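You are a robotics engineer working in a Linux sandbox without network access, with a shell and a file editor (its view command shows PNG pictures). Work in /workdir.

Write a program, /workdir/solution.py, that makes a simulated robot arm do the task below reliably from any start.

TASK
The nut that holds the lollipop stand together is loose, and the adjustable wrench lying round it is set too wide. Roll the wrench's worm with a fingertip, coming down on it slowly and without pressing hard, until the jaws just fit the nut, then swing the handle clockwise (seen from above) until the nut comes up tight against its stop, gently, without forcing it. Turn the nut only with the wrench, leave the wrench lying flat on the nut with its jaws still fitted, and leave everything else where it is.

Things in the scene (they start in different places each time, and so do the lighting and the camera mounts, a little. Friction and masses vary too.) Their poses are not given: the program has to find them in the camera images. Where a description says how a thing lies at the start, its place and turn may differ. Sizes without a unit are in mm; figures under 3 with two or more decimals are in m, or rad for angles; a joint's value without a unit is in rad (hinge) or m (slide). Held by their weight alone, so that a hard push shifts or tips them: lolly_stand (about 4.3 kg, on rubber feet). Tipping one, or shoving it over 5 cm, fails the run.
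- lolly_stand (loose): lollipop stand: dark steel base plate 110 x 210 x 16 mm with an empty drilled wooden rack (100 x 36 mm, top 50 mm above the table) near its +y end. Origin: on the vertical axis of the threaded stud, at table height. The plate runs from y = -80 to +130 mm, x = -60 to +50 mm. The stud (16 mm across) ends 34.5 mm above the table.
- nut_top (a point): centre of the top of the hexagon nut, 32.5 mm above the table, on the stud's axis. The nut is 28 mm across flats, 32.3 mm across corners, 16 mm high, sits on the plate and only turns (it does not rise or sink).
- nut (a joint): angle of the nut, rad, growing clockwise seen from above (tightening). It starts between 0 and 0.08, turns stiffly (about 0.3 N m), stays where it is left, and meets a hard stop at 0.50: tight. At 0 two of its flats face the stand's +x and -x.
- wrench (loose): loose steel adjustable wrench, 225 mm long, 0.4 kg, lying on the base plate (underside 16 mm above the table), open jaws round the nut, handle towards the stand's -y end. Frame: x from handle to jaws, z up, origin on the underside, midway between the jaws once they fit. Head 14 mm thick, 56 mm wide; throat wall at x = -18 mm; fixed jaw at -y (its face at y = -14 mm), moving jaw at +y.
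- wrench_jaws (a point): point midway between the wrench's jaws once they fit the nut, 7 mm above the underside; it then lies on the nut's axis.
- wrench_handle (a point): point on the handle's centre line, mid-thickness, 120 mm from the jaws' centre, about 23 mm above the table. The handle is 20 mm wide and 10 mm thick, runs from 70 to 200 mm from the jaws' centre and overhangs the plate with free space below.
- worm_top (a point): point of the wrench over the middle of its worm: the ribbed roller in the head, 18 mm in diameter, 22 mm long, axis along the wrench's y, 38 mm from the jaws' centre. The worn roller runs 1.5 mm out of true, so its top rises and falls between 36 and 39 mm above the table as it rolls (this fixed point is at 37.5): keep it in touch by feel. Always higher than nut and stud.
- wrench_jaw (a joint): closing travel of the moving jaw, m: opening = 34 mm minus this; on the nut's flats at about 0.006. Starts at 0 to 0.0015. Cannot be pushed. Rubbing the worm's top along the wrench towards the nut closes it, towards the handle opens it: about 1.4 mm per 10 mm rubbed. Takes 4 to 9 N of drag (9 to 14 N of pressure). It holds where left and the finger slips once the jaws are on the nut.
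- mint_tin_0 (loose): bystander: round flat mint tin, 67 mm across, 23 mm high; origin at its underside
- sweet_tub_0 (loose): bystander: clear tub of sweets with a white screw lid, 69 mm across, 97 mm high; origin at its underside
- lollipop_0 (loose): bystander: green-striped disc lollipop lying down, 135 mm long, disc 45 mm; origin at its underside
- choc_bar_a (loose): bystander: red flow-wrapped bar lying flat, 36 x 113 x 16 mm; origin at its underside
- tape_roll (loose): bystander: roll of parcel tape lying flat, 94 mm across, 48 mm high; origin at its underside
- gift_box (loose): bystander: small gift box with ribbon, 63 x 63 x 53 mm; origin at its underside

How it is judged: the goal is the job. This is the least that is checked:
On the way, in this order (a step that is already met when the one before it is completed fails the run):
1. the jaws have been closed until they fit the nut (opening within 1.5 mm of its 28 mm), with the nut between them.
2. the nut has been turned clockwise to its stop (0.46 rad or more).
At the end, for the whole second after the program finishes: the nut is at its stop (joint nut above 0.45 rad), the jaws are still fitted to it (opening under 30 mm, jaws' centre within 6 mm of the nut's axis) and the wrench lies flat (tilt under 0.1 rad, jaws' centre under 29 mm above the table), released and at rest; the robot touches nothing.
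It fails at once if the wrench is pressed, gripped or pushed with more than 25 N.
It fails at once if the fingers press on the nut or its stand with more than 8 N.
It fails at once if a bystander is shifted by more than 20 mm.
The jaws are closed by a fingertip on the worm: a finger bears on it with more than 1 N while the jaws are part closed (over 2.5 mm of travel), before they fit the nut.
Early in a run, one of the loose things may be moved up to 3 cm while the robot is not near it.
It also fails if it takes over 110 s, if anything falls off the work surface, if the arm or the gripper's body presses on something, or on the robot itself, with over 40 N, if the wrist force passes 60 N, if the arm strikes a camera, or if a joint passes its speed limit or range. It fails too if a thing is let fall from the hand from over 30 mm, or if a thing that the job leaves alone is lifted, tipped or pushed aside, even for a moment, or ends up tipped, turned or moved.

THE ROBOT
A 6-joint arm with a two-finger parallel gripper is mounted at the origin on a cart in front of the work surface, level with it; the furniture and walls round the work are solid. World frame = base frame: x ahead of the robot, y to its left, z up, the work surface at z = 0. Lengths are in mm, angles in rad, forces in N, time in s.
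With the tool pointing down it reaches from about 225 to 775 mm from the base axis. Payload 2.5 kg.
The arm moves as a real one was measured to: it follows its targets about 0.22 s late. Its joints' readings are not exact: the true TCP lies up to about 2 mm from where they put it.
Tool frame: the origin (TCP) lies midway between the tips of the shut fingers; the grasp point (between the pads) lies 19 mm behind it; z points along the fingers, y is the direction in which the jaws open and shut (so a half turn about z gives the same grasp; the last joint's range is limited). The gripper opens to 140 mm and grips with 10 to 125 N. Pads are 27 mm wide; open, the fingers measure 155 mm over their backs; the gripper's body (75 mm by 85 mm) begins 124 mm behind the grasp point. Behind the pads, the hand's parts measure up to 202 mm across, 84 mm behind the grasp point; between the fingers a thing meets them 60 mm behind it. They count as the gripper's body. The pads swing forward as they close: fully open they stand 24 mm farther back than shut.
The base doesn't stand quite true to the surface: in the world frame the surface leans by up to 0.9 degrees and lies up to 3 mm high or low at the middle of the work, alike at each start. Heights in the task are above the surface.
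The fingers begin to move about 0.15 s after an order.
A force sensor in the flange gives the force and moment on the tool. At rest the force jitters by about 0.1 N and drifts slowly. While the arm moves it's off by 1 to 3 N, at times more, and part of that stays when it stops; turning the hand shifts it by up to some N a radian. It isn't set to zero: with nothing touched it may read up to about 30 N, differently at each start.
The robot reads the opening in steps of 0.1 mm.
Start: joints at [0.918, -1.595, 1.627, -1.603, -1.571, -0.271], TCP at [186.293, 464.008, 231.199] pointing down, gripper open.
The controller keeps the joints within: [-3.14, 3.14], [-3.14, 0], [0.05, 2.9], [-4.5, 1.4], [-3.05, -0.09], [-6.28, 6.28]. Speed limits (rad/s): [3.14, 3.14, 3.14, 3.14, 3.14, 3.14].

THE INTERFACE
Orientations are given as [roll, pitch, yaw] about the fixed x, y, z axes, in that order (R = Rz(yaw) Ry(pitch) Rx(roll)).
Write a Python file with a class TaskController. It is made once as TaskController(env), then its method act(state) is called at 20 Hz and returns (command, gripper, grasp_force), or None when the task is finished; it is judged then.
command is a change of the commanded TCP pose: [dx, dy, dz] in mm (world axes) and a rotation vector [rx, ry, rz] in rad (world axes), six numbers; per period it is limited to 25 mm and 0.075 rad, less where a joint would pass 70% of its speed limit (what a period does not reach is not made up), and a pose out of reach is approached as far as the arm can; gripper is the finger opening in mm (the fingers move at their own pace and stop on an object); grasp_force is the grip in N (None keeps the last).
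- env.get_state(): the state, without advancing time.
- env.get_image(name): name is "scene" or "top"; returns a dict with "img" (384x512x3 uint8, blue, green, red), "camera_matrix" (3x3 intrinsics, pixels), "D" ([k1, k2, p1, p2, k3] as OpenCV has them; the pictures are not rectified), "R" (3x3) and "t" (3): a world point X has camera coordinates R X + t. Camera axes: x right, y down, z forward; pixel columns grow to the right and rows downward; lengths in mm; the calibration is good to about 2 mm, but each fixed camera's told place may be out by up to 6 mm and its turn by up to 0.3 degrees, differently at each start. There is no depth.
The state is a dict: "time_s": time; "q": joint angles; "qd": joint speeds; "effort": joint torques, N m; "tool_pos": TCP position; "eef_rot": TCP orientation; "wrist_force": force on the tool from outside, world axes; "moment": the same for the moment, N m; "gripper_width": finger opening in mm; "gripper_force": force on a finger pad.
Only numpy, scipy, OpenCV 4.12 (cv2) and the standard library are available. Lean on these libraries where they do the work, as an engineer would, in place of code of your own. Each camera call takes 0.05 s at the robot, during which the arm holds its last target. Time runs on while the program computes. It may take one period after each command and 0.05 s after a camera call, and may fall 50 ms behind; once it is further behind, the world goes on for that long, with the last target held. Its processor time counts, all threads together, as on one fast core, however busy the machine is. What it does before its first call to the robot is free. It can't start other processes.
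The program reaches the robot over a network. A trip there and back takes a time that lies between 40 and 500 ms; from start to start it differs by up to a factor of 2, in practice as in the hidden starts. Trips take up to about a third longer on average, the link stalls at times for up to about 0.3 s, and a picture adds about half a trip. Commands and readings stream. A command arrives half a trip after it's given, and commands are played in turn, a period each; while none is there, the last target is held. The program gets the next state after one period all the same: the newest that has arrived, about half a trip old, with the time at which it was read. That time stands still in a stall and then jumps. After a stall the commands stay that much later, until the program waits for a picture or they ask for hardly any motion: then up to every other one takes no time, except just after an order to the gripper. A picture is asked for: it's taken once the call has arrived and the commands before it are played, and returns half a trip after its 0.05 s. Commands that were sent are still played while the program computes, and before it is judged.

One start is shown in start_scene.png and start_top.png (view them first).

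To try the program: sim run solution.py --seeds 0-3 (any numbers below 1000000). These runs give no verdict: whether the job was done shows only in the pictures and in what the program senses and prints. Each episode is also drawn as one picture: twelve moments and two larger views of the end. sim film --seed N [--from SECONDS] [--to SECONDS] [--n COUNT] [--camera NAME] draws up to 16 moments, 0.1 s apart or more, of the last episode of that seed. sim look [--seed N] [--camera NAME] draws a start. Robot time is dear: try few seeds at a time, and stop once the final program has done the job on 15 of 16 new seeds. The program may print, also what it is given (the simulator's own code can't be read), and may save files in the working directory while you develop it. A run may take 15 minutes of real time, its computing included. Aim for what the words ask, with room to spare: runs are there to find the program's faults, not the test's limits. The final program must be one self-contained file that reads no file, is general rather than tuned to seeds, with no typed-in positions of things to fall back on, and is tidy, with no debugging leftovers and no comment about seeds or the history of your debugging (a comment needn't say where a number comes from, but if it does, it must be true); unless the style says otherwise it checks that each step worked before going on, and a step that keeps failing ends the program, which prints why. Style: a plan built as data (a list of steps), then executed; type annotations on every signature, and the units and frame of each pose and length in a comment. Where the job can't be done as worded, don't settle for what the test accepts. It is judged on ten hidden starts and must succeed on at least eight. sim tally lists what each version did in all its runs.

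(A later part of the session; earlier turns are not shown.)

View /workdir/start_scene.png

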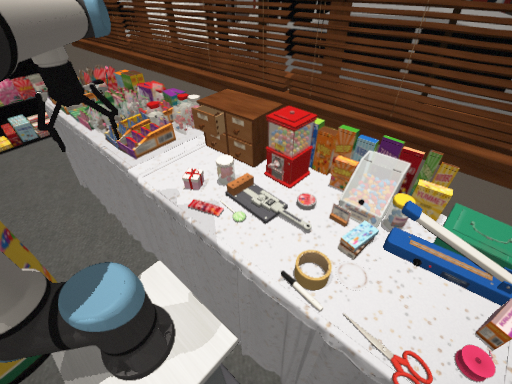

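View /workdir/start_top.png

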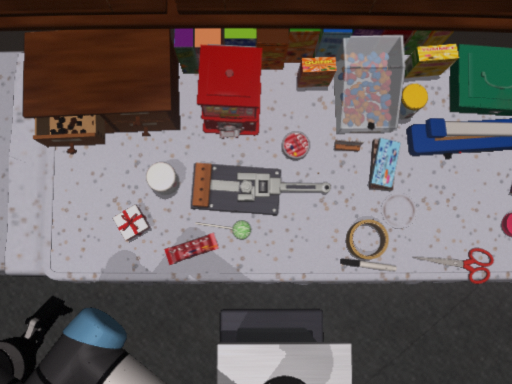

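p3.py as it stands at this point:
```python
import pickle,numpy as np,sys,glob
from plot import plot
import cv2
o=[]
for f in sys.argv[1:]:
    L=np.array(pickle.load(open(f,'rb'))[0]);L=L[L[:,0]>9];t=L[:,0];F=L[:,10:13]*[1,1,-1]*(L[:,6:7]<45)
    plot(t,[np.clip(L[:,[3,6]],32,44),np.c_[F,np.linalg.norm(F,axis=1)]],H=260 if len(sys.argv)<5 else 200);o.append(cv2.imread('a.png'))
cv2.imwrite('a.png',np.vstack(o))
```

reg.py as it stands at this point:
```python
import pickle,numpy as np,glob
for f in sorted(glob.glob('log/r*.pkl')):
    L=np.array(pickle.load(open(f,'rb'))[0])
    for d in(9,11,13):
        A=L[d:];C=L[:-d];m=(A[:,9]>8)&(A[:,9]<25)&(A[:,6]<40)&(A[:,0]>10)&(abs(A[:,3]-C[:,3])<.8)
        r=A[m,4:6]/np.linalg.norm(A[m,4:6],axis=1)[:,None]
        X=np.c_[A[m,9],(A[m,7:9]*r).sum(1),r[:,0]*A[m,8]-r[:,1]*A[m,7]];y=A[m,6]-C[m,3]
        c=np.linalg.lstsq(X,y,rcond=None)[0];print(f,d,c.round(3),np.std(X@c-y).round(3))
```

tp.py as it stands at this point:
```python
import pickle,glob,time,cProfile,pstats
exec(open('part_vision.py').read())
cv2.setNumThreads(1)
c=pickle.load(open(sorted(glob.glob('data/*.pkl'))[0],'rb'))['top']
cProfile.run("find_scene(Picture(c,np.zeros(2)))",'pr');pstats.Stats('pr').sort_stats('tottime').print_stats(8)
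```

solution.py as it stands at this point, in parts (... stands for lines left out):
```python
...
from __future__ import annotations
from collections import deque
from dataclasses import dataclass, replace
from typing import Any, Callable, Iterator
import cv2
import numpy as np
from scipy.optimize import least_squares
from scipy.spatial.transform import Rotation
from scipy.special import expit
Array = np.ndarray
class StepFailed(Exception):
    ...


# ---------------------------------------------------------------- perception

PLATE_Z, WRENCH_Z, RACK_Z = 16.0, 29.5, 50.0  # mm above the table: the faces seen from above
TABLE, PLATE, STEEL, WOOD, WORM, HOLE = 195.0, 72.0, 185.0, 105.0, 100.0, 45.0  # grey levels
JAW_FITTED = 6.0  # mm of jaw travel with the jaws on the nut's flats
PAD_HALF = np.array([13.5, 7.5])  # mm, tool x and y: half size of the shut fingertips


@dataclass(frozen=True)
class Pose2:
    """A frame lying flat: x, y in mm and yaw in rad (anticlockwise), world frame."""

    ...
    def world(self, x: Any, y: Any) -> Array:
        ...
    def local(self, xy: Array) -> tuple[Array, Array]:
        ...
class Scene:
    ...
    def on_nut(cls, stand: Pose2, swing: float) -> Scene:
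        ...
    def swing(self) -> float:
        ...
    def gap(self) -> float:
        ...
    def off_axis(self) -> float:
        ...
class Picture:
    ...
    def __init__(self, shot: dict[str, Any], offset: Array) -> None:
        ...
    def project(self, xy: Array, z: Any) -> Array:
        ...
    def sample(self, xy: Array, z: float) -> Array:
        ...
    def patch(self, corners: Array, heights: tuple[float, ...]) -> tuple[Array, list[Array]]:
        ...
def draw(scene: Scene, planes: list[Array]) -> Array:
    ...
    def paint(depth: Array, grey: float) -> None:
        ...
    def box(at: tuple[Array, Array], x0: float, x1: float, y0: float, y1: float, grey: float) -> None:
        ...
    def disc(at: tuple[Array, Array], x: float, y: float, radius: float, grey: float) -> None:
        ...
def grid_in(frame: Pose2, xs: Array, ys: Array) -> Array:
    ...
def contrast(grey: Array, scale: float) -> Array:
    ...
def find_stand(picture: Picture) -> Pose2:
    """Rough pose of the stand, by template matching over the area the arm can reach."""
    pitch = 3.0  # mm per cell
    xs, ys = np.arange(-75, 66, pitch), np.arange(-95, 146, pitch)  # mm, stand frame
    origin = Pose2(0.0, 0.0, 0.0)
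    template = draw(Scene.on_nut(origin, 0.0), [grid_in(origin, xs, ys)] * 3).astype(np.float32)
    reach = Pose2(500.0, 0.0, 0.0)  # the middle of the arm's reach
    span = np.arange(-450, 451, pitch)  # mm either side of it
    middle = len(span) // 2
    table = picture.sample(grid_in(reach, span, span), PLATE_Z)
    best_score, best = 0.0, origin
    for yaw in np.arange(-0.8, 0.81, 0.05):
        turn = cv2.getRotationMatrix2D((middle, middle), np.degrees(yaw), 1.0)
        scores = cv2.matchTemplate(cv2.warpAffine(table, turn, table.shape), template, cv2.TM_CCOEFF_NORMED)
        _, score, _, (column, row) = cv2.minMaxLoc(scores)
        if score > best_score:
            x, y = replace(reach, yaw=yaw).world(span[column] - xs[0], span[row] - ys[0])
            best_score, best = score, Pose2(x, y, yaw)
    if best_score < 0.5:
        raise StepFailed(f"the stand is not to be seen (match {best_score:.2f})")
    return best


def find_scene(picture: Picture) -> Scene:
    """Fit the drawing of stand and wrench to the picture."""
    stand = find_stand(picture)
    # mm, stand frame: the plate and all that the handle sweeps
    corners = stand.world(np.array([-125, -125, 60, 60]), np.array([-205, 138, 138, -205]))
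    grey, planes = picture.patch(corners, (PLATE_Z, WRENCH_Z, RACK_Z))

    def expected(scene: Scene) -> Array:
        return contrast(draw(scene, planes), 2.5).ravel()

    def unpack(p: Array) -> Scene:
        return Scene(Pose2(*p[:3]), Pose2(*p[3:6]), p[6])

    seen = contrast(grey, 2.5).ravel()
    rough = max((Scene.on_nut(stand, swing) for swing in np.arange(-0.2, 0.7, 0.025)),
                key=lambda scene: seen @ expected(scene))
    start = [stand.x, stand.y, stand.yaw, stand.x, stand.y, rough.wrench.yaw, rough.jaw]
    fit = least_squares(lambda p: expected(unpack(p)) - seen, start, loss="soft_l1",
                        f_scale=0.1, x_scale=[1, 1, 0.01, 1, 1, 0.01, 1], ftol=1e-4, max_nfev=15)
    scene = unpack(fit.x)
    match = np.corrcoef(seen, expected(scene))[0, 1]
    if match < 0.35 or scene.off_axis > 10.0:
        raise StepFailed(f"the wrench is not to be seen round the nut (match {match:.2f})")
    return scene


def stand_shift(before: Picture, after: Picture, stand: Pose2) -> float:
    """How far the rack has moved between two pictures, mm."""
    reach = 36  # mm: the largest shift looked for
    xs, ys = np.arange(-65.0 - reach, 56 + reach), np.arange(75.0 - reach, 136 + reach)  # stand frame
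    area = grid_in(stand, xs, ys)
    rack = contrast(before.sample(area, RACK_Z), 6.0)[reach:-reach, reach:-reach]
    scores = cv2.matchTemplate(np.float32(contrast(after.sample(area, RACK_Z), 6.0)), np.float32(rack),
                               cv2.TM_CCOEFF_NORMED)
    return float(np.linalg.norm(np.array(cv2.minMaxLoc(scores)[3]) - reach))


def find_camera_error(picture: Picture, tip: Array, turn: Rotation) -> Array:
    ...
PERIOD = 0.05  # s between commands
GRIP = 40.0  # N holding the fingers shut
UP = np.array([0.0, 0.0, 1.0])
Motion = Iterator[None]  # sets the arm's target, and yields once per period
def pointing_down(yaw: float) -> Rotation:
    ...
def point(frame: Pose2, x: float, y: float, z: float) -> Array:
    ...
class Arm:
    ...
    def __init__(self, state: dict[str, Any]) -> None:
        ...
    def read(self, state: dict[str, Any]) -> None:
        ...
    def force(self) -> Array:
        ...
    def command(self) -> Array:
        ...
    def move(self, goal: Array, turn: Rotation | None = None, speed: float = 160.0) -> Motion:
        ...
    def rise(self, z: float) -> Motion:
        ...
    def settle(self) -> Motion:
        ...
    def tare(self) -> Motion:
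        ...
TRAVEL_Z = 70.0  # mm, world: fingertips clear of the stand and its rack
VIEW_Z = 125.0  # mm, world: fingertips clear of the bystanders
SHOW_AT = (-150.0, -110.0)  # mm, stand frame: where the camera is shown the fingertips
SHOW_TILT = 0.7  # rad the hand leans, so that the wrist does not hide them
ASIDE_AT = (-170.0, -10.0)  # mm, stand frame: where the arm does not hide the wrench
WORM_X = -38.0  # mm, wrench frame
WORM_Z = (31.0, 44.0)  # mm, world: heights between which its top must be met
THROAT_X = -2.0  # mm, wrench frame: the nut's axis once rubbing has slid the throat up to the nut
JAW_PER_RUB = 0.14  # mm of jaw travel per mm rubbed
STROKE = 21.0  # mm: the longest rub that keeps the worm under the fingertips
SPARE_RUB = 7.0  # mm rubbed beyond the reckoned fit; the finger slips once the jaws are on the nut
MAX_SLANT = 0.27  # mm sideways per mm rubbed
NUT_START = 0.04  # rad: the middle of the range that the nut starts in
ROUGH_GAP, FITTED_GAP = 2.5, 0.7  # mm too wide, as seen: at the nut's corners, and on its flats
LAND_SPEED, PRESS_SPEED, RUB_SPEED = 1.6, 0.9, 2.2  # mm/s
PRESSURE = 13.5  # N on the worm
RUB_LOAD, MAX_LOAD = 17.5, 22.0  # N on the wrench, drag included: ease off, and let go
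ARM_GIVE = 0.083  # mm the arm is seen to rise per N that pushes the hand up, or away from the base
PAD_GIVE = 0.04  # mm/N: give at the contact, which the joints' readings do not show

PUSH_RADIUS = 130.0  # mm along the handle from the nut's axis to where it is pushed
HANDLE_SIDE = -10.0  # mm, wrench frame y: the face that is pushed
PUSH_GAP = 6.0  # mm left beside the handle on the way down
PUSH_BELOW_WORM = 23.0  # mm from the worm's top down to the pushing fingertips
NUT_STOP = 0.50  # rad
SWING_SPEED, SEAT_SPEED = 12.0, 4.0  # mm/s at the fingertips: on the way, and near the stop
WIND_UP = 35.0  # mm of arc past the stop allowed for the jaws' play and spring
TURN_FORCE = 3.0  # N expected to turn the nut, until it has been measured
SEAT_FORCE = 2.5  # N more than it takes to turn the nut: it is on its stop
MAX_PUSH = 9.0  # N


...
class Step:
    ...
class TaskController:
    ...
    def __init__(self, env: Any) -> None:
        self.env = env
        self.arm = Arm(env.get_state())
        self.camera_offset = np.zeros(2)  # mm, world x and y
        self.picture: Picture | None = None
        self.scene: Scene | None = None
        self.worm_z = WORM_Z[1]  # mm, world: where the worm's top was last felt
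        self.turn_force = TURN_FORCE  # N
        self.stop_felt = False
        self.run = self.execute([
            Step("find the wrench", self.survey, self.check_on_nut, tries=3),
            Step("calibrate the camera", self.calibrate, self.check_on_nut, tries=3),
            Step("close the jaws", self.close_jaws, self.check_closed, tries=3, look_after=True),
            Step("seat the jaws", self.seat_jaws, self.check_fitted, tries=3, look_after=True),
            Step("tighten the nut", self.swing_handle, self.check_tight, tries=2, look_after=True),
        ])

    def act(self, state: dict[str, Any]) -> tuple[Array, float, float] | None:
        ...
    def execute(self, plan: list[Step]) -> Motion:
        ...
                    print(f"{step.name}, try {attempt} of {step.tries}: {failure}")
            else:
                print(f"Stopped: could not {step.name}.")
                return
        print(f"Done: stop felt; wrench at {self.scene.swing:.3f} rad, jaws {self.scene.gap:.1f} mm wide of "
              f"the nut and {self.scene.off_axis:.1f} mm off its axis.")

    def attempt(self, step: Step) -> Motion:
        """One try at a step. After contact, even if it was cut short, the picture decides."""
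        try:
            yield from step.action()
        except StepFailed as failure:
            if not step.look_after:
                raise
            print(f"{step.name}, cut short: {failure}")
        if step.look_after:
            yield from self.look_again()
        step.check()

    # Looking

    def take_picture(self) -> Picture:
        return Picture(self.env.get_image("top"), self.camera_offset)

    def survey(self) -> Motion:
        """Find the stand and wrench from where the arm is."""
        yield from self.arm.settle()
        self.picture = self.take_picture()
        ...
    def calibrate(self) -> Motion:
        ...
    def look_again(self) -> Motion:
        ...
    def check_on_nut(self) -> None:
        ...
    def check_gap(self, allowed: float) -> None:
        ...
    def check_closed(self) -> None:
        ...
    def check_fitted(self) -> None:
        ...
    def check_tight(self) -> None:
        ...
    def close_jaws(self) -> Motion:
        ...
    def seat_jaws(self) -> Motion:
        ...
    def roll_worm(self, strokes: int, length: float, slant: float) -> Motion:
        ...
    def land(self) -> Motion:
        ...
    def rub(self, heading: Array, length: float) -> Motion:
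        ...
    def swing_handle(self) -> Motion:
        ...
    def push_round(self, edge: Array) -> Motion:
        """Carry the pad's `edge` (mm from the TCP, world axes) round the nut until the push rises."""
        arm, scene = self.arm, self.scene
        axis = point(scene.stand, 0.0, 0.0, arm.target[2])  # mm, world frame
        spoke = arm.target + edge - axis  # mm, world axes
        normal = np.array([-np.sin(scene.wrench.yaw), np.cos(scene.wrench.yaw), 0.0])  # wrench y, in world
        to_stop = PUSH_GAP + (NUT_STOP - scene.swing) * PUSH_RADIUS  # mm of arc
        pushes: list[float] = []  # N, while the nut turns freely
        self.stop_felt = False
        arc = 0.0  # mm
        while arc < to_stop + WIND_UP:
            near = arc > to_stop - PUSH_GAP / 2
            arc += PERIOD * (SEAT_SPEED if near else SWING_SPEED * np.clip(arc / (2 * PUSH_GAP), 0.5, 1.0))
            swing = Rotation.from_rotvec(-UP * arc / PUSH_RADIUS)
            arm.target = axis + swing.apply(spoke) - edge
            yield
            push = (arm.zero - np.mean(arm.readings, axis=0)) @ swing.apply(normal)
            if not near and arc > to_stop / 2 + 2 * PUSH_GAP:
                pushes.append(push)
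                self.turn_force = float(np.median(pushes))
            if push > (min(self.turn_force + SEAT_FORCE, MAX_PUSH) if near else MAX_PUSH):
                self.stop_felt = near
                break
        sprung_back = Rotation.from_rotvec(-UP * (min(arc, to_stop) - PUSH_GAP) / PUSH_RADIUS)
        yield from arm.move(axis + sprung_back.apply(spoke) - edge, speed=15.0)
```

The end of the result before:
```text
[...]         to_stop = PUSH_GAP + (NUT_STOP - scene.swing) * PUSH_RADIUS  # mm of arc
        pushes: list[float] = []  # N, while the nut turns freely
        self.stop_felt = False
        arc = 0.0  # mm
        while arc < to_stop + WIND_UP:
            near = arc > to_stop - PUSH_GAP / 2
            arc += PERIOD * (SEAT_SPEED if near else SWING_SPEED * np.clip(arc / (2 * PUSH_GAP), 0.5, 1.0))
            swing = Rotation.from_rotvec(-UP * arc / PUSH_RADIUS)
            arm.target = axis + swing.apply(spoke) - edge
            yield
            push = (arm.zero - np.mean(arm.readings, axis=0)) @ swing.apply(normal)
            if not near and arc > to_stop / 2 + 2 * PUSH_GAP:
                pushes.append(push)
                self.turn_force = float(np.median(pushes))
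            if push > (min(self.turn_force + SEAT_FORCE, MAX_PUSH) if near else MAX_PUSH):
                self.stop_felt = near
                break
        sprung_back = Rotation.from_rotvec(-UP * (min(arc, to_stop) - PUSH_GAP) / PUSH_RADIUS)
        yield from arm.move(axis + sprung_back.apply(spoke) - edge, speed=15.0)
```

```bash
cd /workdir; python3 - <<'E'
s=open('solution.py').read()
a=s.index("    def expected(scene");b=s.index("    if match < 0.35")
s=s[:a]+'''    seen = contrast(grey, 2.5).ravel()

    def expected(scene: Scene) -> Array:
        return contrast(draw(scene, planes), 2.5).ravel()

    def unpack(p: Array) -> Scene:
        return Scene(Pose2(*p[:3]), Pose2(*p[3:6]), p[6])

    def residual(p: Array) -> Array:
        return expected(unpack(p)) - seen

    guesses = [Scene.on_nut(stand, swing) for swing in np.arange(-0.2, 0.7, 0.025)]
    rough = guesses[np.argmax([seen @ expected(guess) for guess in guesses])]
    start = [stand.x, stand.y, stand.yaw, stand.x, stand.y, rough.wrench.yaw, rough.jaw]
    fit = least_squares(residual, start, loss="soft_l1", f_scale=0.1,
                        x_scale=[1, 1, 0.01, 1, 1, 0.01, 1], ftol=1e-4, max_nfev=15)
    scene = unpack(fit.x)
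    match = np.corrcoef(seen, expected(scene))[0, 1]
'''+s[b:]
s=s.replace("138, -205]))\n    grey, planes = picture.patch(corners, (PLATE_Z, WRENCH_Z, RACK_Z))\n\n    seen","138, -205]))\n    grey, planes = picture.patch(corners, (PLATE_Z, WRENCH_Z, RACK_Z))\n    seen")
open('solution.py','w').write(s)
import glob,pickle,numpy as np,solution as S
for f in sorted(glob.glob('log/r*.pkl'))[-3:]:
    I=pickle.load(open(f,'rb'))[1];a=S.Picture(I[1],np.zeros(2));sc=S.find_scene(a)
    print([round(S.stand_shift(a,S.Picture(I[2],np.array(d,float)),sc.stand),1) for d in[(0,0),(5,0),(0,-12),(21,21),(-30,0)]])
E
sim run solution.py --seeds 200-207 | grep -v drawn
```

```text
[0.0, 5.0, 12.0, 29.7, 30.1]
[0.0, 5.0, 12.0, 29.7, 30.0]
[0.0, 5.0, 12.0, 29.7, 30.0]
seed 200: ran (76.5 s, 1.4 s of it while the program computed)
  peaks (forces smoothed over 0.04 s; joint_speed as a share of its limit): {'wrist_N': 17.81, 'joint_speed': 0.28}
  printed:
    Done: stop felt; wrench at 0.521 rad, jaws 0.0 mm wide of the nut and 1.7 mm off its axis.
seed 201: ran (79.02 s, 1.25 s of it while the program computed)
  peaks (forces smoothed over 0.04 s; joint_speed as a share of its limit): {'wrist_N': 18.9, 'joint_speed': 0.27}
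  printed:
    Done: stop felt; wrench at 0.514 rad, jaws 0.0 mm wide of the nut and 1.8 mm off its axis.
seed 202: ran (77.1 s, 1.45 s of it while the program computed)
  peaks (forces smoothed over 0.04 s; joint_speed as a share of its limit): {'wrist_N': 17.95, 'joint_speed': 0.29}
  printed:
    Done: stop felt; wrench at 0.513 rad, jaws 0.0 mm wide of the nut and 1.8 mm off its axis.
seed 203: ran (76.98 s, 1.23 s of it while the program computed)
  peaks (forces smoothed over 0.04 s; joint_speed as a share of its limit): {'wrist_N': 17.97, 'joint_speed': 0.29}
  printed:
    Done: stop felt; wrench at 0.513 rad, jaws 0.4 mm wide of the nut and 1.1 mm off its axis.
seed 204: ran (77.79 s, 1.46 s of it while the program computed)
  peaks (forces smoothed over 0.04 s; joint_speed as a share of its limit): {'wrist_N': 18.11, 'joint_speed': 0.3}
  printed:
    Done: stop felt; wrench at 0.538 rad, jaws 0.6 mm wide of the nut and 2.0 mm off its axis.
seed 205: ran (76.33 s, 1.29 s of it while the program computed)
  peaks (forces smoothed over 0.04 s; joint_speed as a share of its limit): {'wrist_N': 17.91, 'joint_speed': 0.29}
  printed:
    Done: stop felt; wrench at 0.521 rad, jaws 0.4 mm wide of the nut and 1.6 mm off its axis.
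seed 206: ran (93.52 s, 2.33 s of it while the program computed)
  peaks (forces smoothed over 0.04 s; joint_speed as a share of its limit): {'wrist_N': 18.54, 'joint_speed': 0.28}
  printed:
    tighten the nut, try 1 of 2: the nut is not on its stop (wrench at 0.31 rad)
    tighten the nut, try 2 of 2: the nut is not on its stop (wrench at 0.31 rad)
    Stopped: could not tighten the nut.
seed 207: ran (97.35 s, 2.08 s of it while the program computed)
  peaks (forces smoothed over 0.04 s; joint_speed as a share of its limit): {'wrist_N': 18.32, 'joint_speed': 0.28}
  printed:
    tighten the nut, try 1 of 2: the wrench is not to be seen round the nut (match 0.34)
    tighten the nut, try 2 of 2: the wrench is not to be seen round the nut (match 0.34)
    Stopped: could not tighten the nut.
8 run
```

```bash
cd /workdir; ls pics | tail -9; cat solution.py dev_tail.py > dev.py; cp pics/film_*_206.png f206.png; cp pics/film_*_207.png f207.png; sim run dev.py --seeds 206-207 | tee out; python3 p3.py $(grep -o '/workdir/log/r.*pkl' out)
python3 - <<'E'
import re,pickle,cv2,numpy as np
o=[]
for f in re.findall(r'/workdir/log/r.*pkl',open('out').read()):
    I=pickle.load(open(f,'rb'))[1];o.append(np.hstack([cv2.resize(c['img'][130:270,170:370],None,fx=3,fy=3,interpolation=cv2.INTER_CUBIC) for c in I[-3:]]))
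cv2.imwrite('b.png',np.vstack(o))
E
```

View /workdir/b.png

View /workdir/a.png

```text
film_36_201.png
film_36_202.png
film_36_203.png
film_36_204.png
film_36_205.png
film_36_206.png
film_36_207.png
film_9_0.png
look_1.png
seed 206: ran (93.28 s, 2.15 s of it while the program computed)
  peaks (forces smoothed over 0.04 s; joint_speed as a share of its limit): {'wrist_N': 18.52, 'joint_speed': 0.27}
  printed:
    t=0.0 stand [525.63, 49.463, -0.042] swing -0.051 nut in wrench [2.  3.5] jaw 1.57
    cam [0.  1.5]
    t=4.3 stand [525.587, 50.938, -0.042] swing -0.050 nut in wrench [2.  3.5] jaw 1.61
    shift 0.0
    t=36.0 stand [525.602, 51.068, -0.041] swing -0.108 nut in wrench [-1.4  2. ] jaw 4.70
    shift 0.0
    t=54.9 stand [525.589, 50.982, -0.042] swing 0.032 nut in wrench [-1.4  1.3] jaw 6.39
    t=76.9 stand [526.161, 69.864, -0.042] swing 0.307 nut in wrench [2.7 0.8] jaw 15.24
    tighten the nut, try 1 of 2: the nut is not on its stop (wrench at 0.31 rad)
    tighten the nut, try 2 of 2: the wrench is not to be seen round the nut (match 0.35)
    Stopped: could not tighten the nut.
    /workdir/log/r21908031.pkl
seed 207: ran (97.16 s, 1.82 s of it while the program computed)
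  peaks (forces smoothed over 0.04 s; joint_speed as a share of its limit): {'wrist_N': 18.71, 'joint_speed': 0.28}
  printed:
    t=0.0 stand [516.292, 66.6, 0.007] swing 0.034 nut in wrench [1.5 3.8] jaw 0.87
    cam [2.5 3. ]
    t=4.1 stand [518.731, 69.571, 0.006] swing 0.034 nut in wrench [1.5 3.8] jaw 0.88
    shift 0.0
    t=37.8 stand [518.666, 69.636, 0.006] swing -0.043 nut in wrench [-1.1  2. ] jaw 4.48
    shift 0.0
    t=54.8 stand [518.684, 69.582, 0.006] swing 0.038 nut in wrench [-1.5  1.2] jaw 5.65
    tighten the nut, try 1 of 2: the wrench is not to be seen round the nut (match 0.34)
    tighten the nut, try 2 of 2: the wrench is not to be seen round the nut (match 0.34)
    Stopped: could not tighten the nut.
    /workdir/log/r21907768.pkl
seed 206 drawn, picture: /workdir/pics/film_38_206.png
seed 207 drawn, picture: /workdir/pics/film_38_207.png
2 run
```

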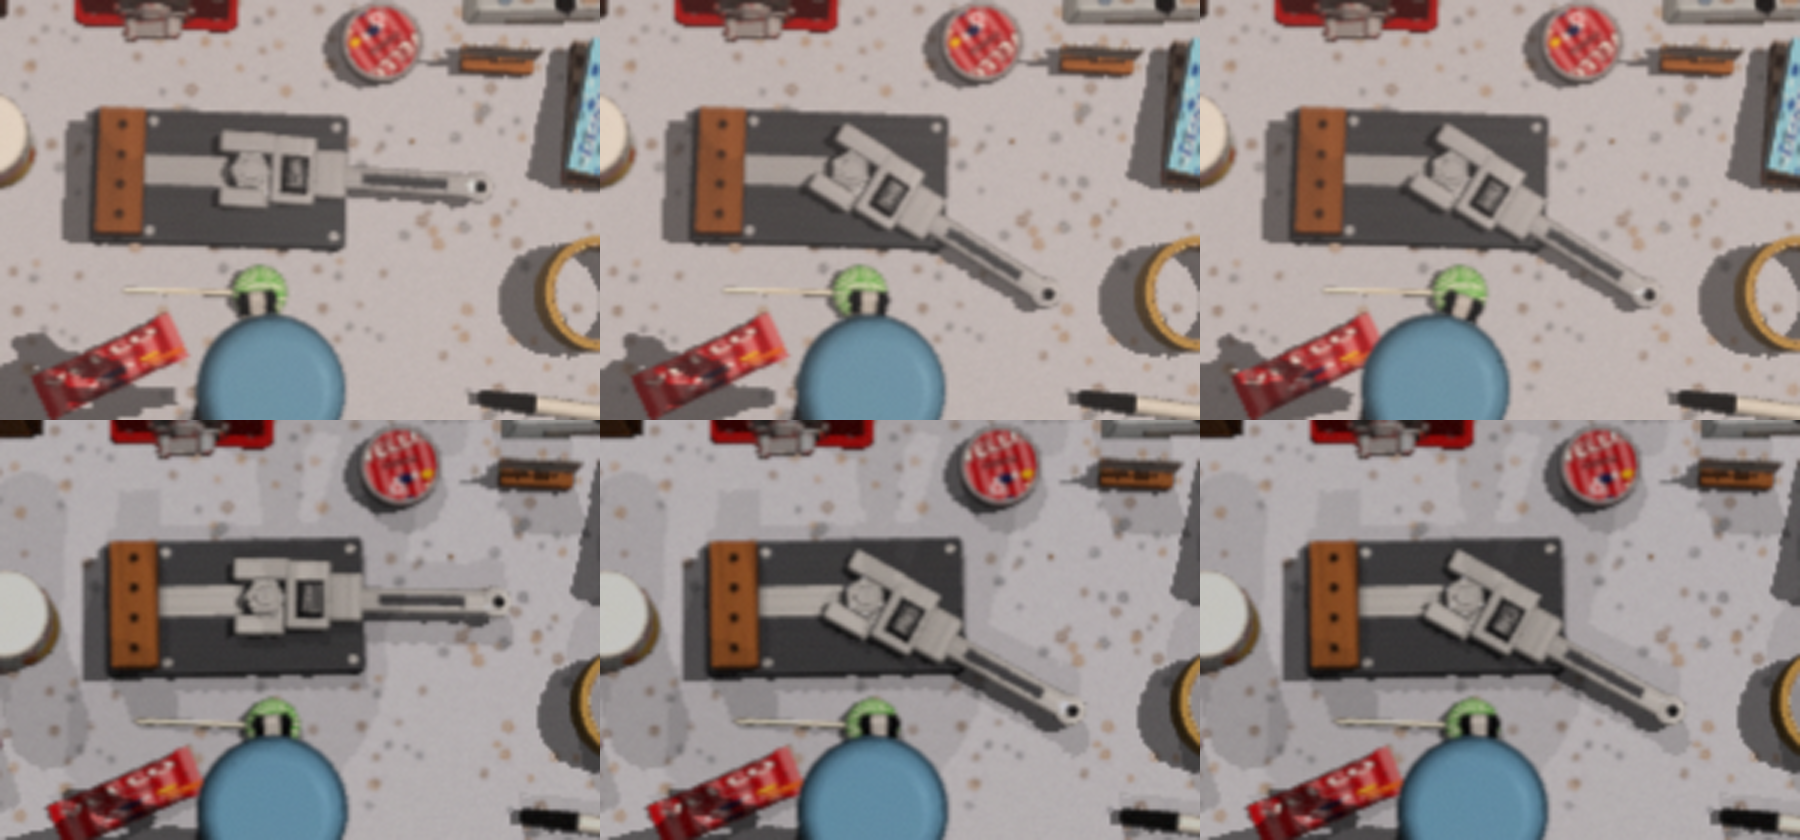

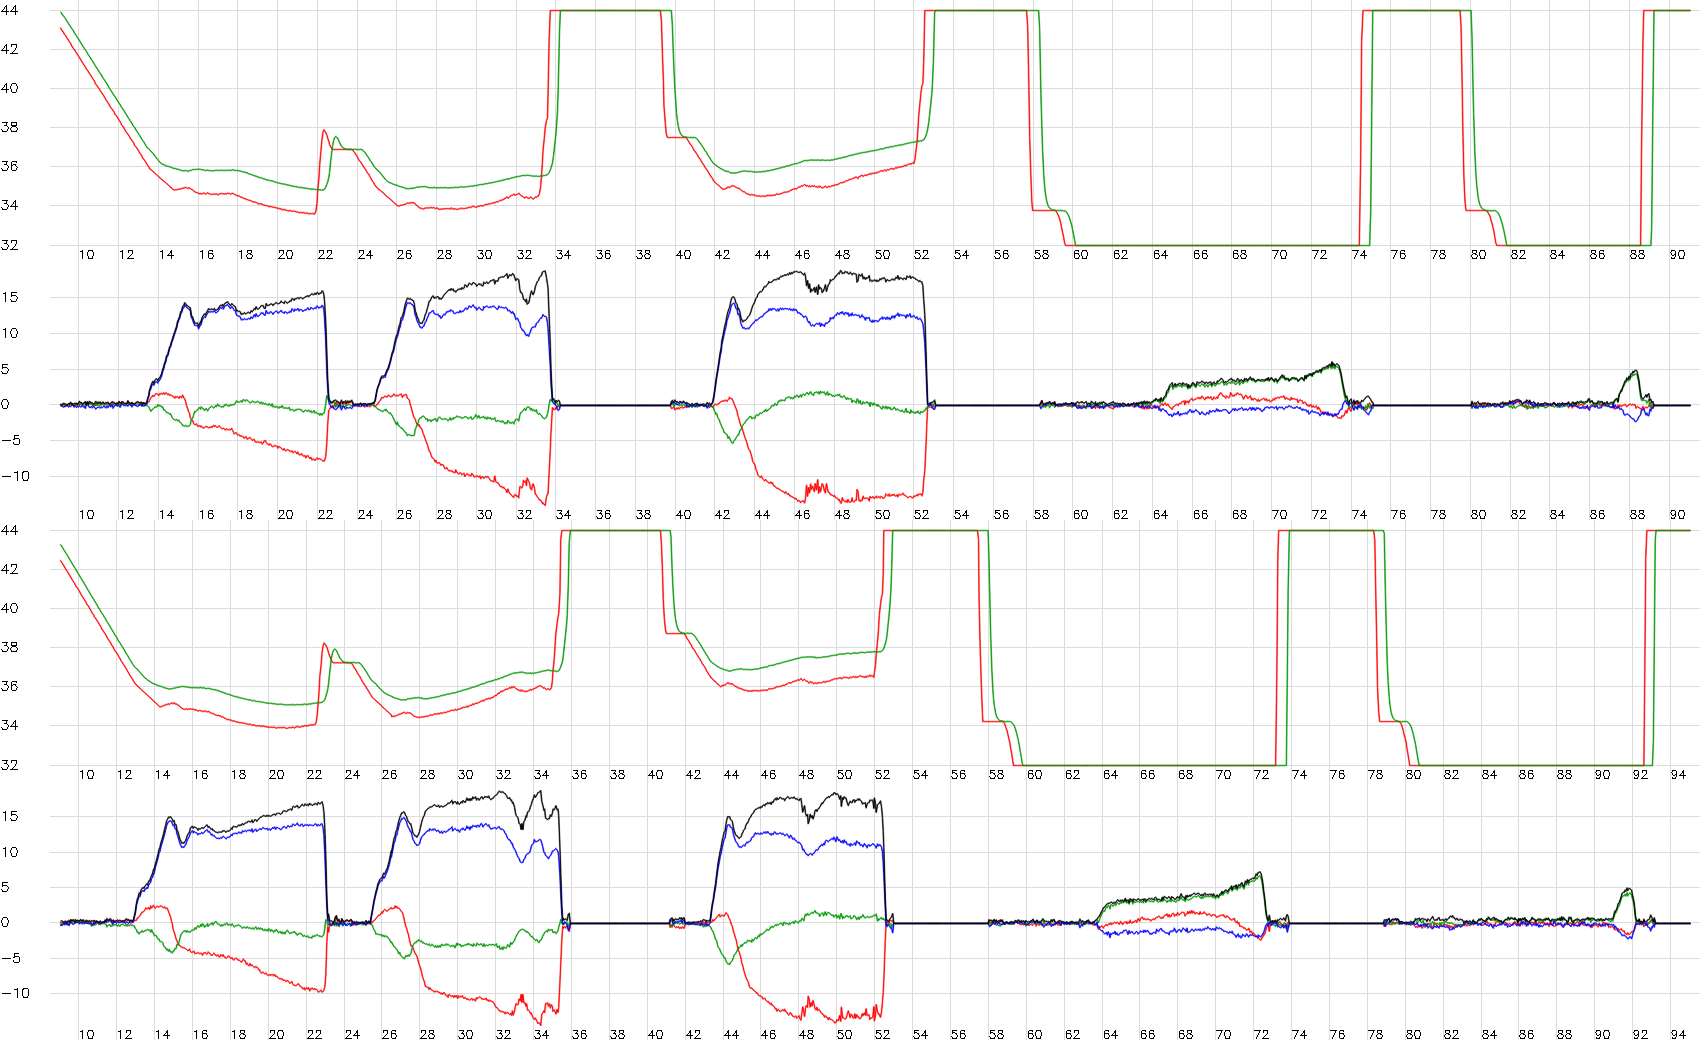

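```bash
cd /workdir; python3 - <<'E'
s=open('solution.py').read()
s=s.replace('''    template = draw(Scene.on_nut(origin, 0.0), [grid_in(origin, xs, ys)] * 3).astype(np.float32)
''','''    drawings = [draw(Scene.on_nut(origin, swing), [grid_in(origin, xs, ys)] * 3) for swing in (0.0, NUT_STOP)]
    template = np.float32(contrast(np.mean(drawings, axis=0), 3.0))
''')
s=s.replace("table = picture.sample(grid_in(reach, span, span), PLATE_Z)","table = np.float32(contrast(picture.sample(grid_in(reach, span, span), PLATE_Z), 3.0))")
s=s.replace("NUT_STOP = 0.50  # rad\n","").replace("PAD_HALF = np","NUT_STOP = 0.50  # rad clockwise: the nut is tight\nPAD_HALF = np")
s=s.replace("if best_score < 0.5","if best_score < 0.3")
s=s.replace("if match < 0.35 or scene.off_axis > 10.0:","if match < 0.45 or scene.off_axis > 10.0 or not -2.0 < scene.jaw < JAW_FITTED + 2.0:")
s=s.replace("= 2.5, 0.7  # mm too wide","= 2.5, 0.8  # mm too wide")
a=s.index("    def attempt");b=s.index("    # Looking")
s=s[:a]+'''    def attempt(self, step: Step) -> Motion:
        """One try at a step. After contact, even if cut short, only a new picture lets it go on."""
        if not self.must_look:
            try:
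                yield from step.action()
            except StepFailed as failure:
                if not step.look_after:
                    raise
                print(f"{step.name}, cut short: {failure}")
        if step.look_after:
            self.must_look = True
            yield from self.look_again()
            self.must_look = False
        step.check()

'''+s[b:]
s=s.replace("        self.stop_felt = False\n        self.run","        self.stop_felt = False\n        self.must_look = False  # the wrench has been touched and not yet seen again\n        self.run")
open('solution.py','w').write(s)
E
cat > tall.py <<'E'
import pickle,glob,sys,types
src=open('solution.py').read().replace("    if match <","    global M;M=match\n    if match <").replace("    if best_score <","    global B,BP;B=best_score;BP=best\n    if best_score <")
exec(src)
R=[]
for f in sorted(glob.glob('log/r*.pkl')+glob.glob('data/*.pkl')):
    d=pickle.load(open(f,'rb'));I=[d['top']] if isinstance(d,dict) else [d[1][i] for i in(0,1,3,-1)]
    o=[]
    for c in I:
        try:
            s=find_scene(Picture(c,np.zeros(2)));e=np.hypot(s.stand.x-BP.x,s.stand.y-BP.y);o.append('B%.2f e%.1f M%.2f sw%.2f j%.1f'%(B,e,M,s.swing,s.jaw))
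        except StepFailed as e:o.append(str(e))
    print(' | '.join(o))
E
OPENBLAS_NUM_THREADS=1 python3 tall.py
```

```text
B0.66 e1.2 M0.76 sw0.06 j0.8
B0.63 e2.0 M0.76 sw-0.05 j0.3
B0.78 e1.4 M0.84 sw0.05 j0.2
B0.66 e1.2 M0.81 sw-0.03 j1.2
B0.72 e1.3 M0.82 sw0.05 j0.8
B0.75 e1.4 M0.84 sw0.06 j1.2
B0.62 e2.4 M0.75 sw0.03 j0.2
B0.70 e1.3 M0.81 sw-0.05 j1.0
B0.66 e1.2 M0.81 sw-0.03 j1.2 | B0.62 e1.2 M0.58 sw-0.03 j1.2 | B0.66 e2.0 M0.71 sw-0.05 j4.8 | B0.69 e1.2 M0.73 sw0.51 j6.1
B0.66 e1.2 M0.81 sw-0.03 j1.2 | B0.62 e1.2 M0.58 sw-0.03 j1.2 | B0.68 e1.9 M0.71 sw0.07 j5.3 | B0.69 e1.2 M0.71 sw0.50 j6.0
B0.63 e2.0 M0.76 sw-0.05 j0.3 | B0.63 e2.1 M0.56 sw-0.05 j0.3 | B0.67 e1.5 M0.65 sw0.09 j5.8 | B0.65 e2.2 M0.66 sw0.52 j5.6
B0.66 e1.2 M0.76 sw0.06 j0.8 | B0.66 e1.3 M0.57 sw0.06 j0.8 | B0.62 e1.3 M0.68 sw0.10 j4.9 | B0.66 e1.4 M0.67 sw0.50 j5.9
B0.66 e1.2 M0.76 sw0.06 j0.8 | B0.66 e1.3 M0.57 sw0.06 j0.8 | B0.64 e1.3 M0.67 sw-0.03 j5.8 | B0.64 e1.4 M0.67 sw0.52 j6.0
B0.78 e1.4 M0.84 sw0.05 j0.2 | B0.71 e1.4 M0.56 sw0.05 j0.2 | B0.76 e1.9 M0.74 sw-0.00 j5.4 | B0.75 e1.5 M0.73 sw0.51 j6.1
B0.66 e1.2 M0.81 sw-0.03 j1.2 | B0.62 e1.2 M0.58 sw-0.03 j1.2 | B0.63 e2.0 M0.71 sw-0.09 j4.5 | B0.68 e2.0 M0.72 sw0.51 j6.1
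B0.63 e2.0 M0.76 sw-0.05 j0.3 | B0.63 e2.1 M0.56 sw-0.05 j0.3 | B0.60 e2.1 M0.66 sw-0.10 j4.7 | B0.63 e2.2 M0.67 sw0.53 j6.0
B0.76 e0.3 M0.81 sw0.06 j1.2 | B0.56 e0.4 M0.48 sw0.05 j1.3 | B0.71 e0.4 M0.69 sw-0.05 j5.3 | B0.74 e0.4 M0.69 sw0.52 j6.3
B0.60 e0.9 M0.71 sw-0.01 j0.5 | B0.57 e0.9 M0.53 sw-0.01 j0.5 | B0.58 e0.9 M0.66 sw-0.06 j4.2 | B0.63 e0.7 M0.66 sw0.51 j6.0
B0.69 e1.7 M0.76 sw0.04 j-0.0 | B0.69 e1.7 M0.56 sw0.04 j0.0 | B0.66 e1.7 M0.70 sw-0.05 j5.1 | B0.68 e1.8 M0.70 sw0.53 j5.9
B0.56 e2.4 M0.73 sw-0.06 j0.5 | B0.55 e2.5 M0.58 sw-0.06 j0.5 | B0.54 e2.4 M0.69 sw-0.13 j4.7 | B0.60 e2.4 M0.69 sw0.56 j5.8
B0.66 e1.5 M0.76 sw0.01 j1.2 | B0.65 e1.5 M0.55 sw0.01 j1.3 | B0.61 e1.5 M0.70 sw-0.05 j5.0 | B0.64 e1.6 M0.69 sw0.51 j6.5
B0.59 e2.9 M0.75 sw-0.05 j0.8 | B0.58 e3.0 M0.53 sw-0.05 j0.8 | B0.58 e1.1 M0.66 sw-0.10 j4.7 | B0.64 e1.2 M0.67 sw0.55 j6.1
B0.58 e2.3 M0.76 sw0.03 j0.8 | B0.58 e2.3 M0.60 sw0.03 j0.9 | B0.57 e2.3 M0.70 sw-0.04 j4.5 | B0.57 e2.3 M0.69 sw0.52 j5.3
B0.64 e1.1 M0.79 sw-0.05 j1.6 | B0.64 e1.1 M0.62 sw-0.05 j1.6 | B0.64 e1.2 M0.73 sw-0.11 j4.7 | B0.69 e1.1 M0.72 sw0.52 j6.0
```

```bash
cd /workdir; python3 - <<'E'
s=open('solution.py').read()
s=s.replace("    match = np.corrcoef(seen, expected(scene))[0, 1]\n","    drawn = expected(scene)\n    outlines = np.abs(drawn) > 0.05\n    match = np.corrcoef(seen[outlines], drawn[outlines])[0, 1]\n").replace("match < 0.45","match < 0.6")
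open('solution.py','w').write(s)
E
OPENBLAS_NUM_THREADS=1 python3 tall.py | grep -o 'M0\.[0-9]*\|not to be.*' | sort | uniq -c | head -4 && sim run solution.py --seeds 300-307 | grep -v drawn
```

```text
      1 M0.72
      1 M0.77
      3 M0.78
      2 M0.79
seed 300: ran (81.85 s, 1.84 s of it while the program computed)
  peaks (forces smoothed over 0.04 s; joint_speed as a share of its limit): {'wrist_N': 18.69, 'joint_speed': 0.26}
  printed:
    Done: stop felt; wrench at 0.523 rad, jaws 0.1 mm wide of the nut and 2.2 mm off its axis.
seed 301: ran (77.52 s, 1.4 s of it while the program computed)
  peaks (forces smoothed over 0.04 s; joint_speed as a share of its limit): {'wrist_N': 17.81, 'joint_speed': 0.28}
  printed:
    Done: stop felt; wrench at 0.517 rad, jaws 0.0 mm wide of the nut and 2.8 mm off its axis.
seed 302: ran (77.98 s, 1.55 s of it while the program computed)
  peaks (forces smoothed over 0.04 s; joint_speed as a share of its limit): {'wrist_N': 18.51, 'joint_speed': 0.3}
  printed:
    Done: stop felt; wrench at 0.522 rad, jaws 0.0 mm wide of the nut and 1.7 mm off its axis.
seed 303: ran (81.46 s, 1.5 s of it while the program computed)
  peaks (forces smoothed over 0.04 s; joint_speed as a share of its limit): {'wrist_N': 18.61, 'joint_speed': 0.26}
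  printed:
    Done: stop felt; wrench at 0.538 rad, jaws 0.2 mm wide of the nut and 2.2 mm off its axis.
seed 304: ran (77.17 s, 1.75 s of it while the program computed)
  peaks (forces smoothed over 0.04 s; joint_speed as a share of its limit): {'wrist_N': 18.1, 'joint_speed': 0.29}
  printed:
    Done: stop felt; wrench at 0.507 rad, jaws 0.0 mm wide of the nut and 2.2 mm off its axis.
seed 305: ran (77.97 s, 1.6 s of it while the program computed)
  peaks (forces smoothed over 0.04 s; joint_speed as a share of its limit): {'wrist_N': 17.65, 'joint_speed': 0.29}
  printed:
    Done: stop felt; wrench at 0.522 rad, jaws 0.0 mm wide of the nut and 2.4 mm off its axis.
seed 306: ran (78.53 s, 1.71 s of it while the program computed)
  peaks (forces smoothed over 0.04 s; joint_speed as a share of its limit): {'wrist_N': 18.34, 'joint_speed': 0.29}
  printed:
    Done: stop felt; wrench at 0.523 rad, jaws 0.0 mm wide of the nut and 2.2 mm off its axis.
seed 307: ran (91.97 s, 2.27 s of it while the program computed)
  peaks (forces smoothed over 0.04 s; joint_speed as a share of its limit): {'wrist_N': 19.17, 'joint_speed': 0.29}
  printed:
    seat the jaws, try 1 of 3: the jaws are 0.9 mm too wide
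    Done: stop felt; wrench at 0.524 rad, jaws 0.3 mm wide of the nut and 1.3 mm off its axis.
8 run
```

```bash
cd /workdir; sim run solution.py --seeds 308-315 | grep -v drawn; sim tally | tail -8; python3 - <<'E'
import cv2,glob,numpy as np
T=[]
for k in range(300,316):
    I=cv2.imread(glob.glob(f'pics/film_*_{k}.png')[0])[675:,:600][130:320,130:470];I=cv2.resize(I,None,fx=1.4,fy=1.4,interpolation=cv2.INTER_CUBIC);cv2.putText(I,str(k),(5,20),0,.7,(0,255,255),2);T.append(I)
cv2.imwrite('a.png',np.vstack([np.hstack(T[i:i+4]) for i in range(0,16,4)]))
E
```

View /workdir/a.png

```text
seed 308: ran (78.78 s, 1.64 s of it while the program computed)
  peaks (forces smoothed over 0.04 s; joint_speed as a share of its limit): {'wrist_N': 17.94, 'joint_speed': 0.27}
  printed:
    Done: stop felt; wrench at 0.511 rad, jaws 0.0 mm wide of the nut and 2.5 mm off its axis.
seed 309: ran (77.86 s, 1.57 s of it while the program computed)
  peaks (forces smoothed over 0.04 s; joint_speed as a share of its limit): {'wrist_N': 18.37, 'joint_speed': 0.3}
  printed:
    Done: stop felt; wrench at 0.533 rad, jaws 0.0 mm wide of the nut and 1.4 mm off its axis.
seed 310: ran (92.7 s, 1.62 s of it while the program computed)
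  peaks (forces smoothed over 0.04 s; joint_speed as a share of its limit): {'wrist_N': 19.0, 'joint_speed': 0.29}
  printed:
    seat the jaws, try 1 of 3: the jaws are 1.0 mm too wide
    Done: stop felt; wrench at 0.518 rad, jaws 0.2 mm wide of the nut and 1.0 mm off its axis.
seed 311: ran (77.74 s, 2.26 s of it while the program computed)
  peaks (forces smoothed over 0.04 s; joint_speed as a share of its limit): {'wrist_N': 18.33, 'joint_speed': 0.3}
  printed:
    Done: stop felt; wrench at 0.515 rad, jaws 0.0 mm wide of the nut and 1.6 mm off its axis.
seed 312: ran (77.76 s, 1.88 s of it while the program computed)
  peaks (forces smoothed over 0.04 s; joint_speed as a share of its limit): {'wrist_N': 18.56, 'joint_speed': 0.27}
  printed:
    Done: stop felt; wrench at 0.509 rad, jaws 0.0 mm wide of the nut and 1.5 mm off its axis.
seed 313: ran (80.93 s, 1.44 s of it while the program computed)
  peaks (forces smoothed over 0.04 s; joint_speed as a share of its limit): {'wrist_N': 18.27, 'joint_speed': 0.29}
  printed:
    Done: stop felt; wrench at 0.520 rad, jaws 0.0 mm wide of the nut and 2.0 mm off its axis.
seed 314: ran (74.52 s, 1.92 s of it while the program computed)
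  peaks (forces smoothed over 0.04 s; joint_speed as a share of its limit): {'wrist_N': 18.05, 'joint_speed': 0.29}
  printed:
    Done: stop felt; wrench at 0.506 rad, jaws 0.0 mm wide of the nut and 2.5 mm off its axis.
seed 315: ran (80.71 s, 1.72 s of it while the program computed)
  peaks (forces smoothed over 0.04 s; joint_speed as a share of its limit): {'wrist_N': 18.81, 'joint_speed': 0.28}
  printed:
    Done: stop felt; wrench at 0.511 rad, jaws 0.0 mm wide of the nut and 1.4 mm off its axis.
8 run
version 4, dev.py: 2 runs, on seeds 0-1; peak wrist force 20 N, highest fall 0 mm, largest shift of a thing to be left alone 0 mm
version 5, dev.py: 3 runs, on seeds 0-2; peak wrist force 25 N, highest fall 0 mm, largest shift of a thing to be left alone 0 mm
version 6, dev.py: 4 runs, on seeds 0-3; peak wrist force 19 N, highest fall 0 mm, largest shift of a thing to be left alone 0 mm
version 7, dev.py: 6 runs, on seeds 100-105; peak wrist force 19 N, highest fall 0 mm, largest shift of a thing to be left alone 0 mm
version 8, exp3.py: 3 runs, on seeds 100,102,104; peak wrist force 0 N, highest fall 0 mm, largest shift of a thing to be left alone 0 mm
version 9, solution.py: 8 runs, on seeds 200-207; peak wrist force 19 N, highest fall 0 mm, largest shift of a thing to be left alone 0 mm
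version 10, dev.py: 2 runs, on seeds 206-207; peak wrist force 19 N, highest fall 0 mm, largest shift of a thing to be left alone 0 mm
version 11, solution.py as it stands: 16 runs, on seeds 300-315; peak wrist force 19 N, highest fall 0 mm, largest shift of a thing to be left alone 0 mm
```

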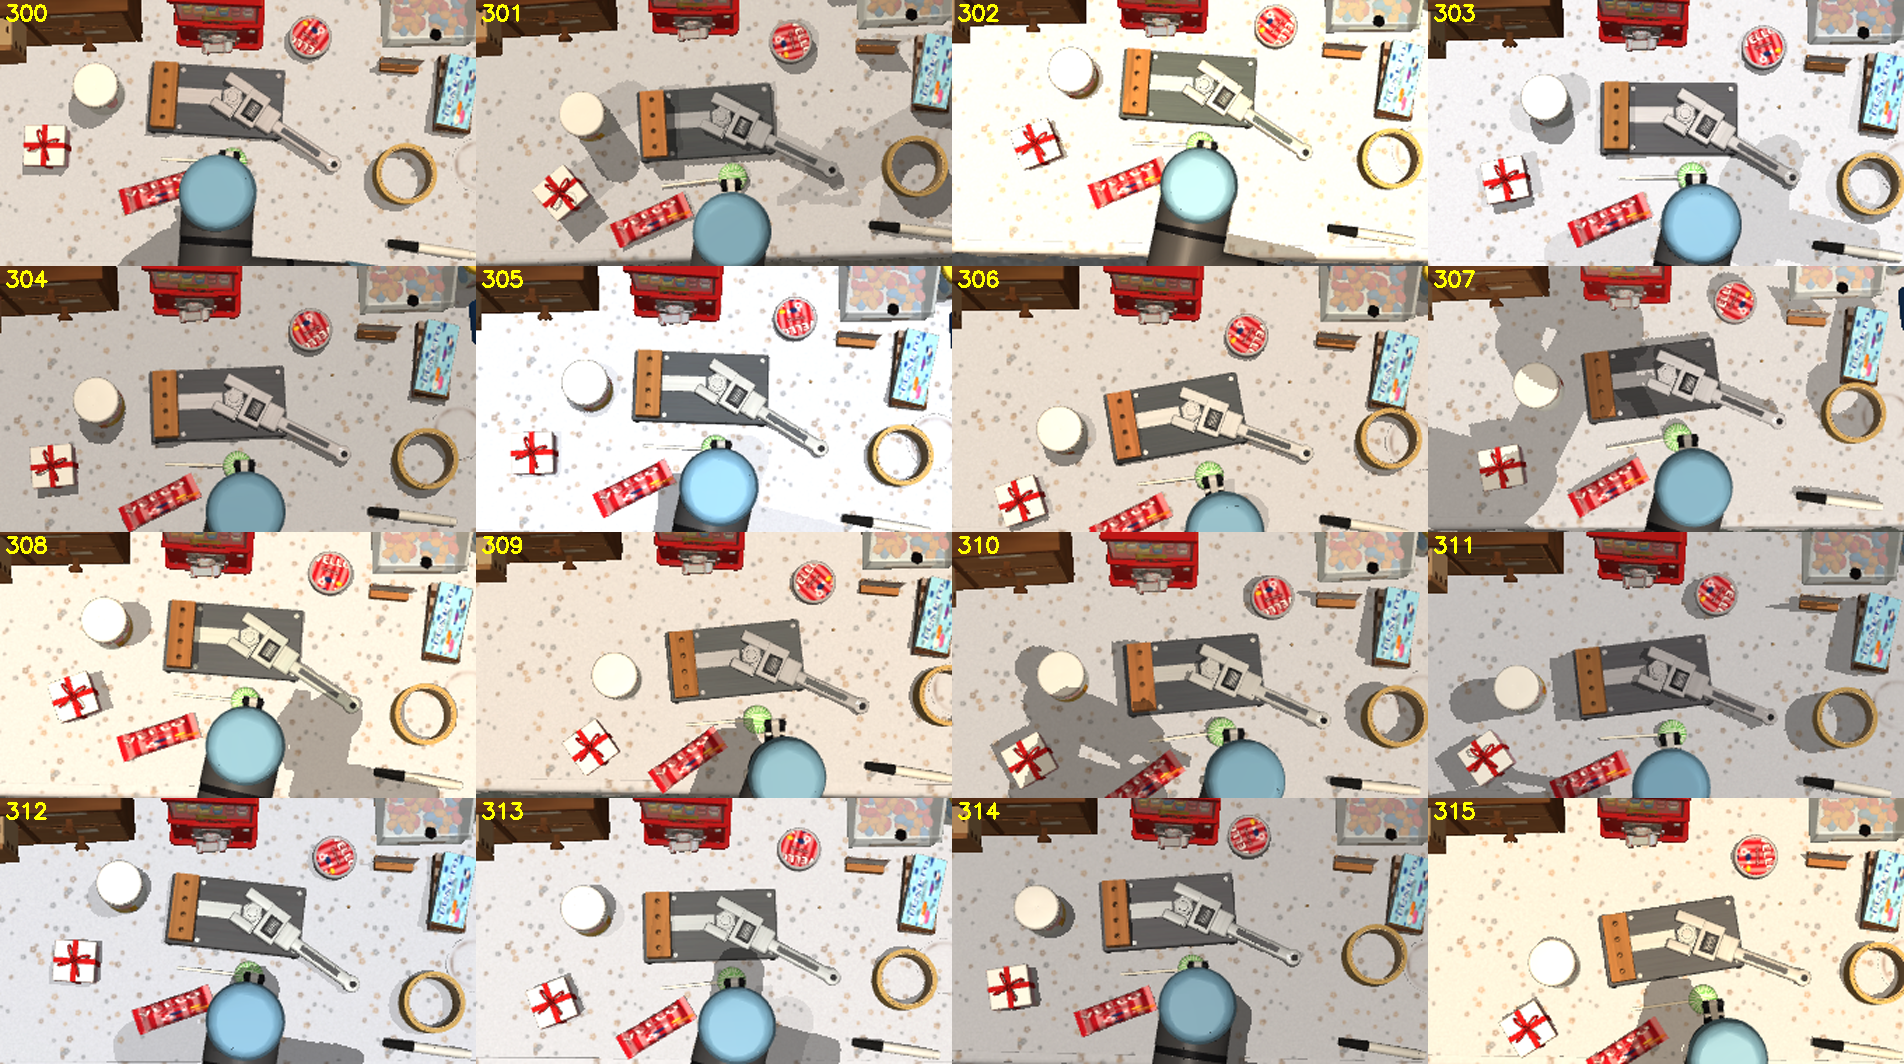

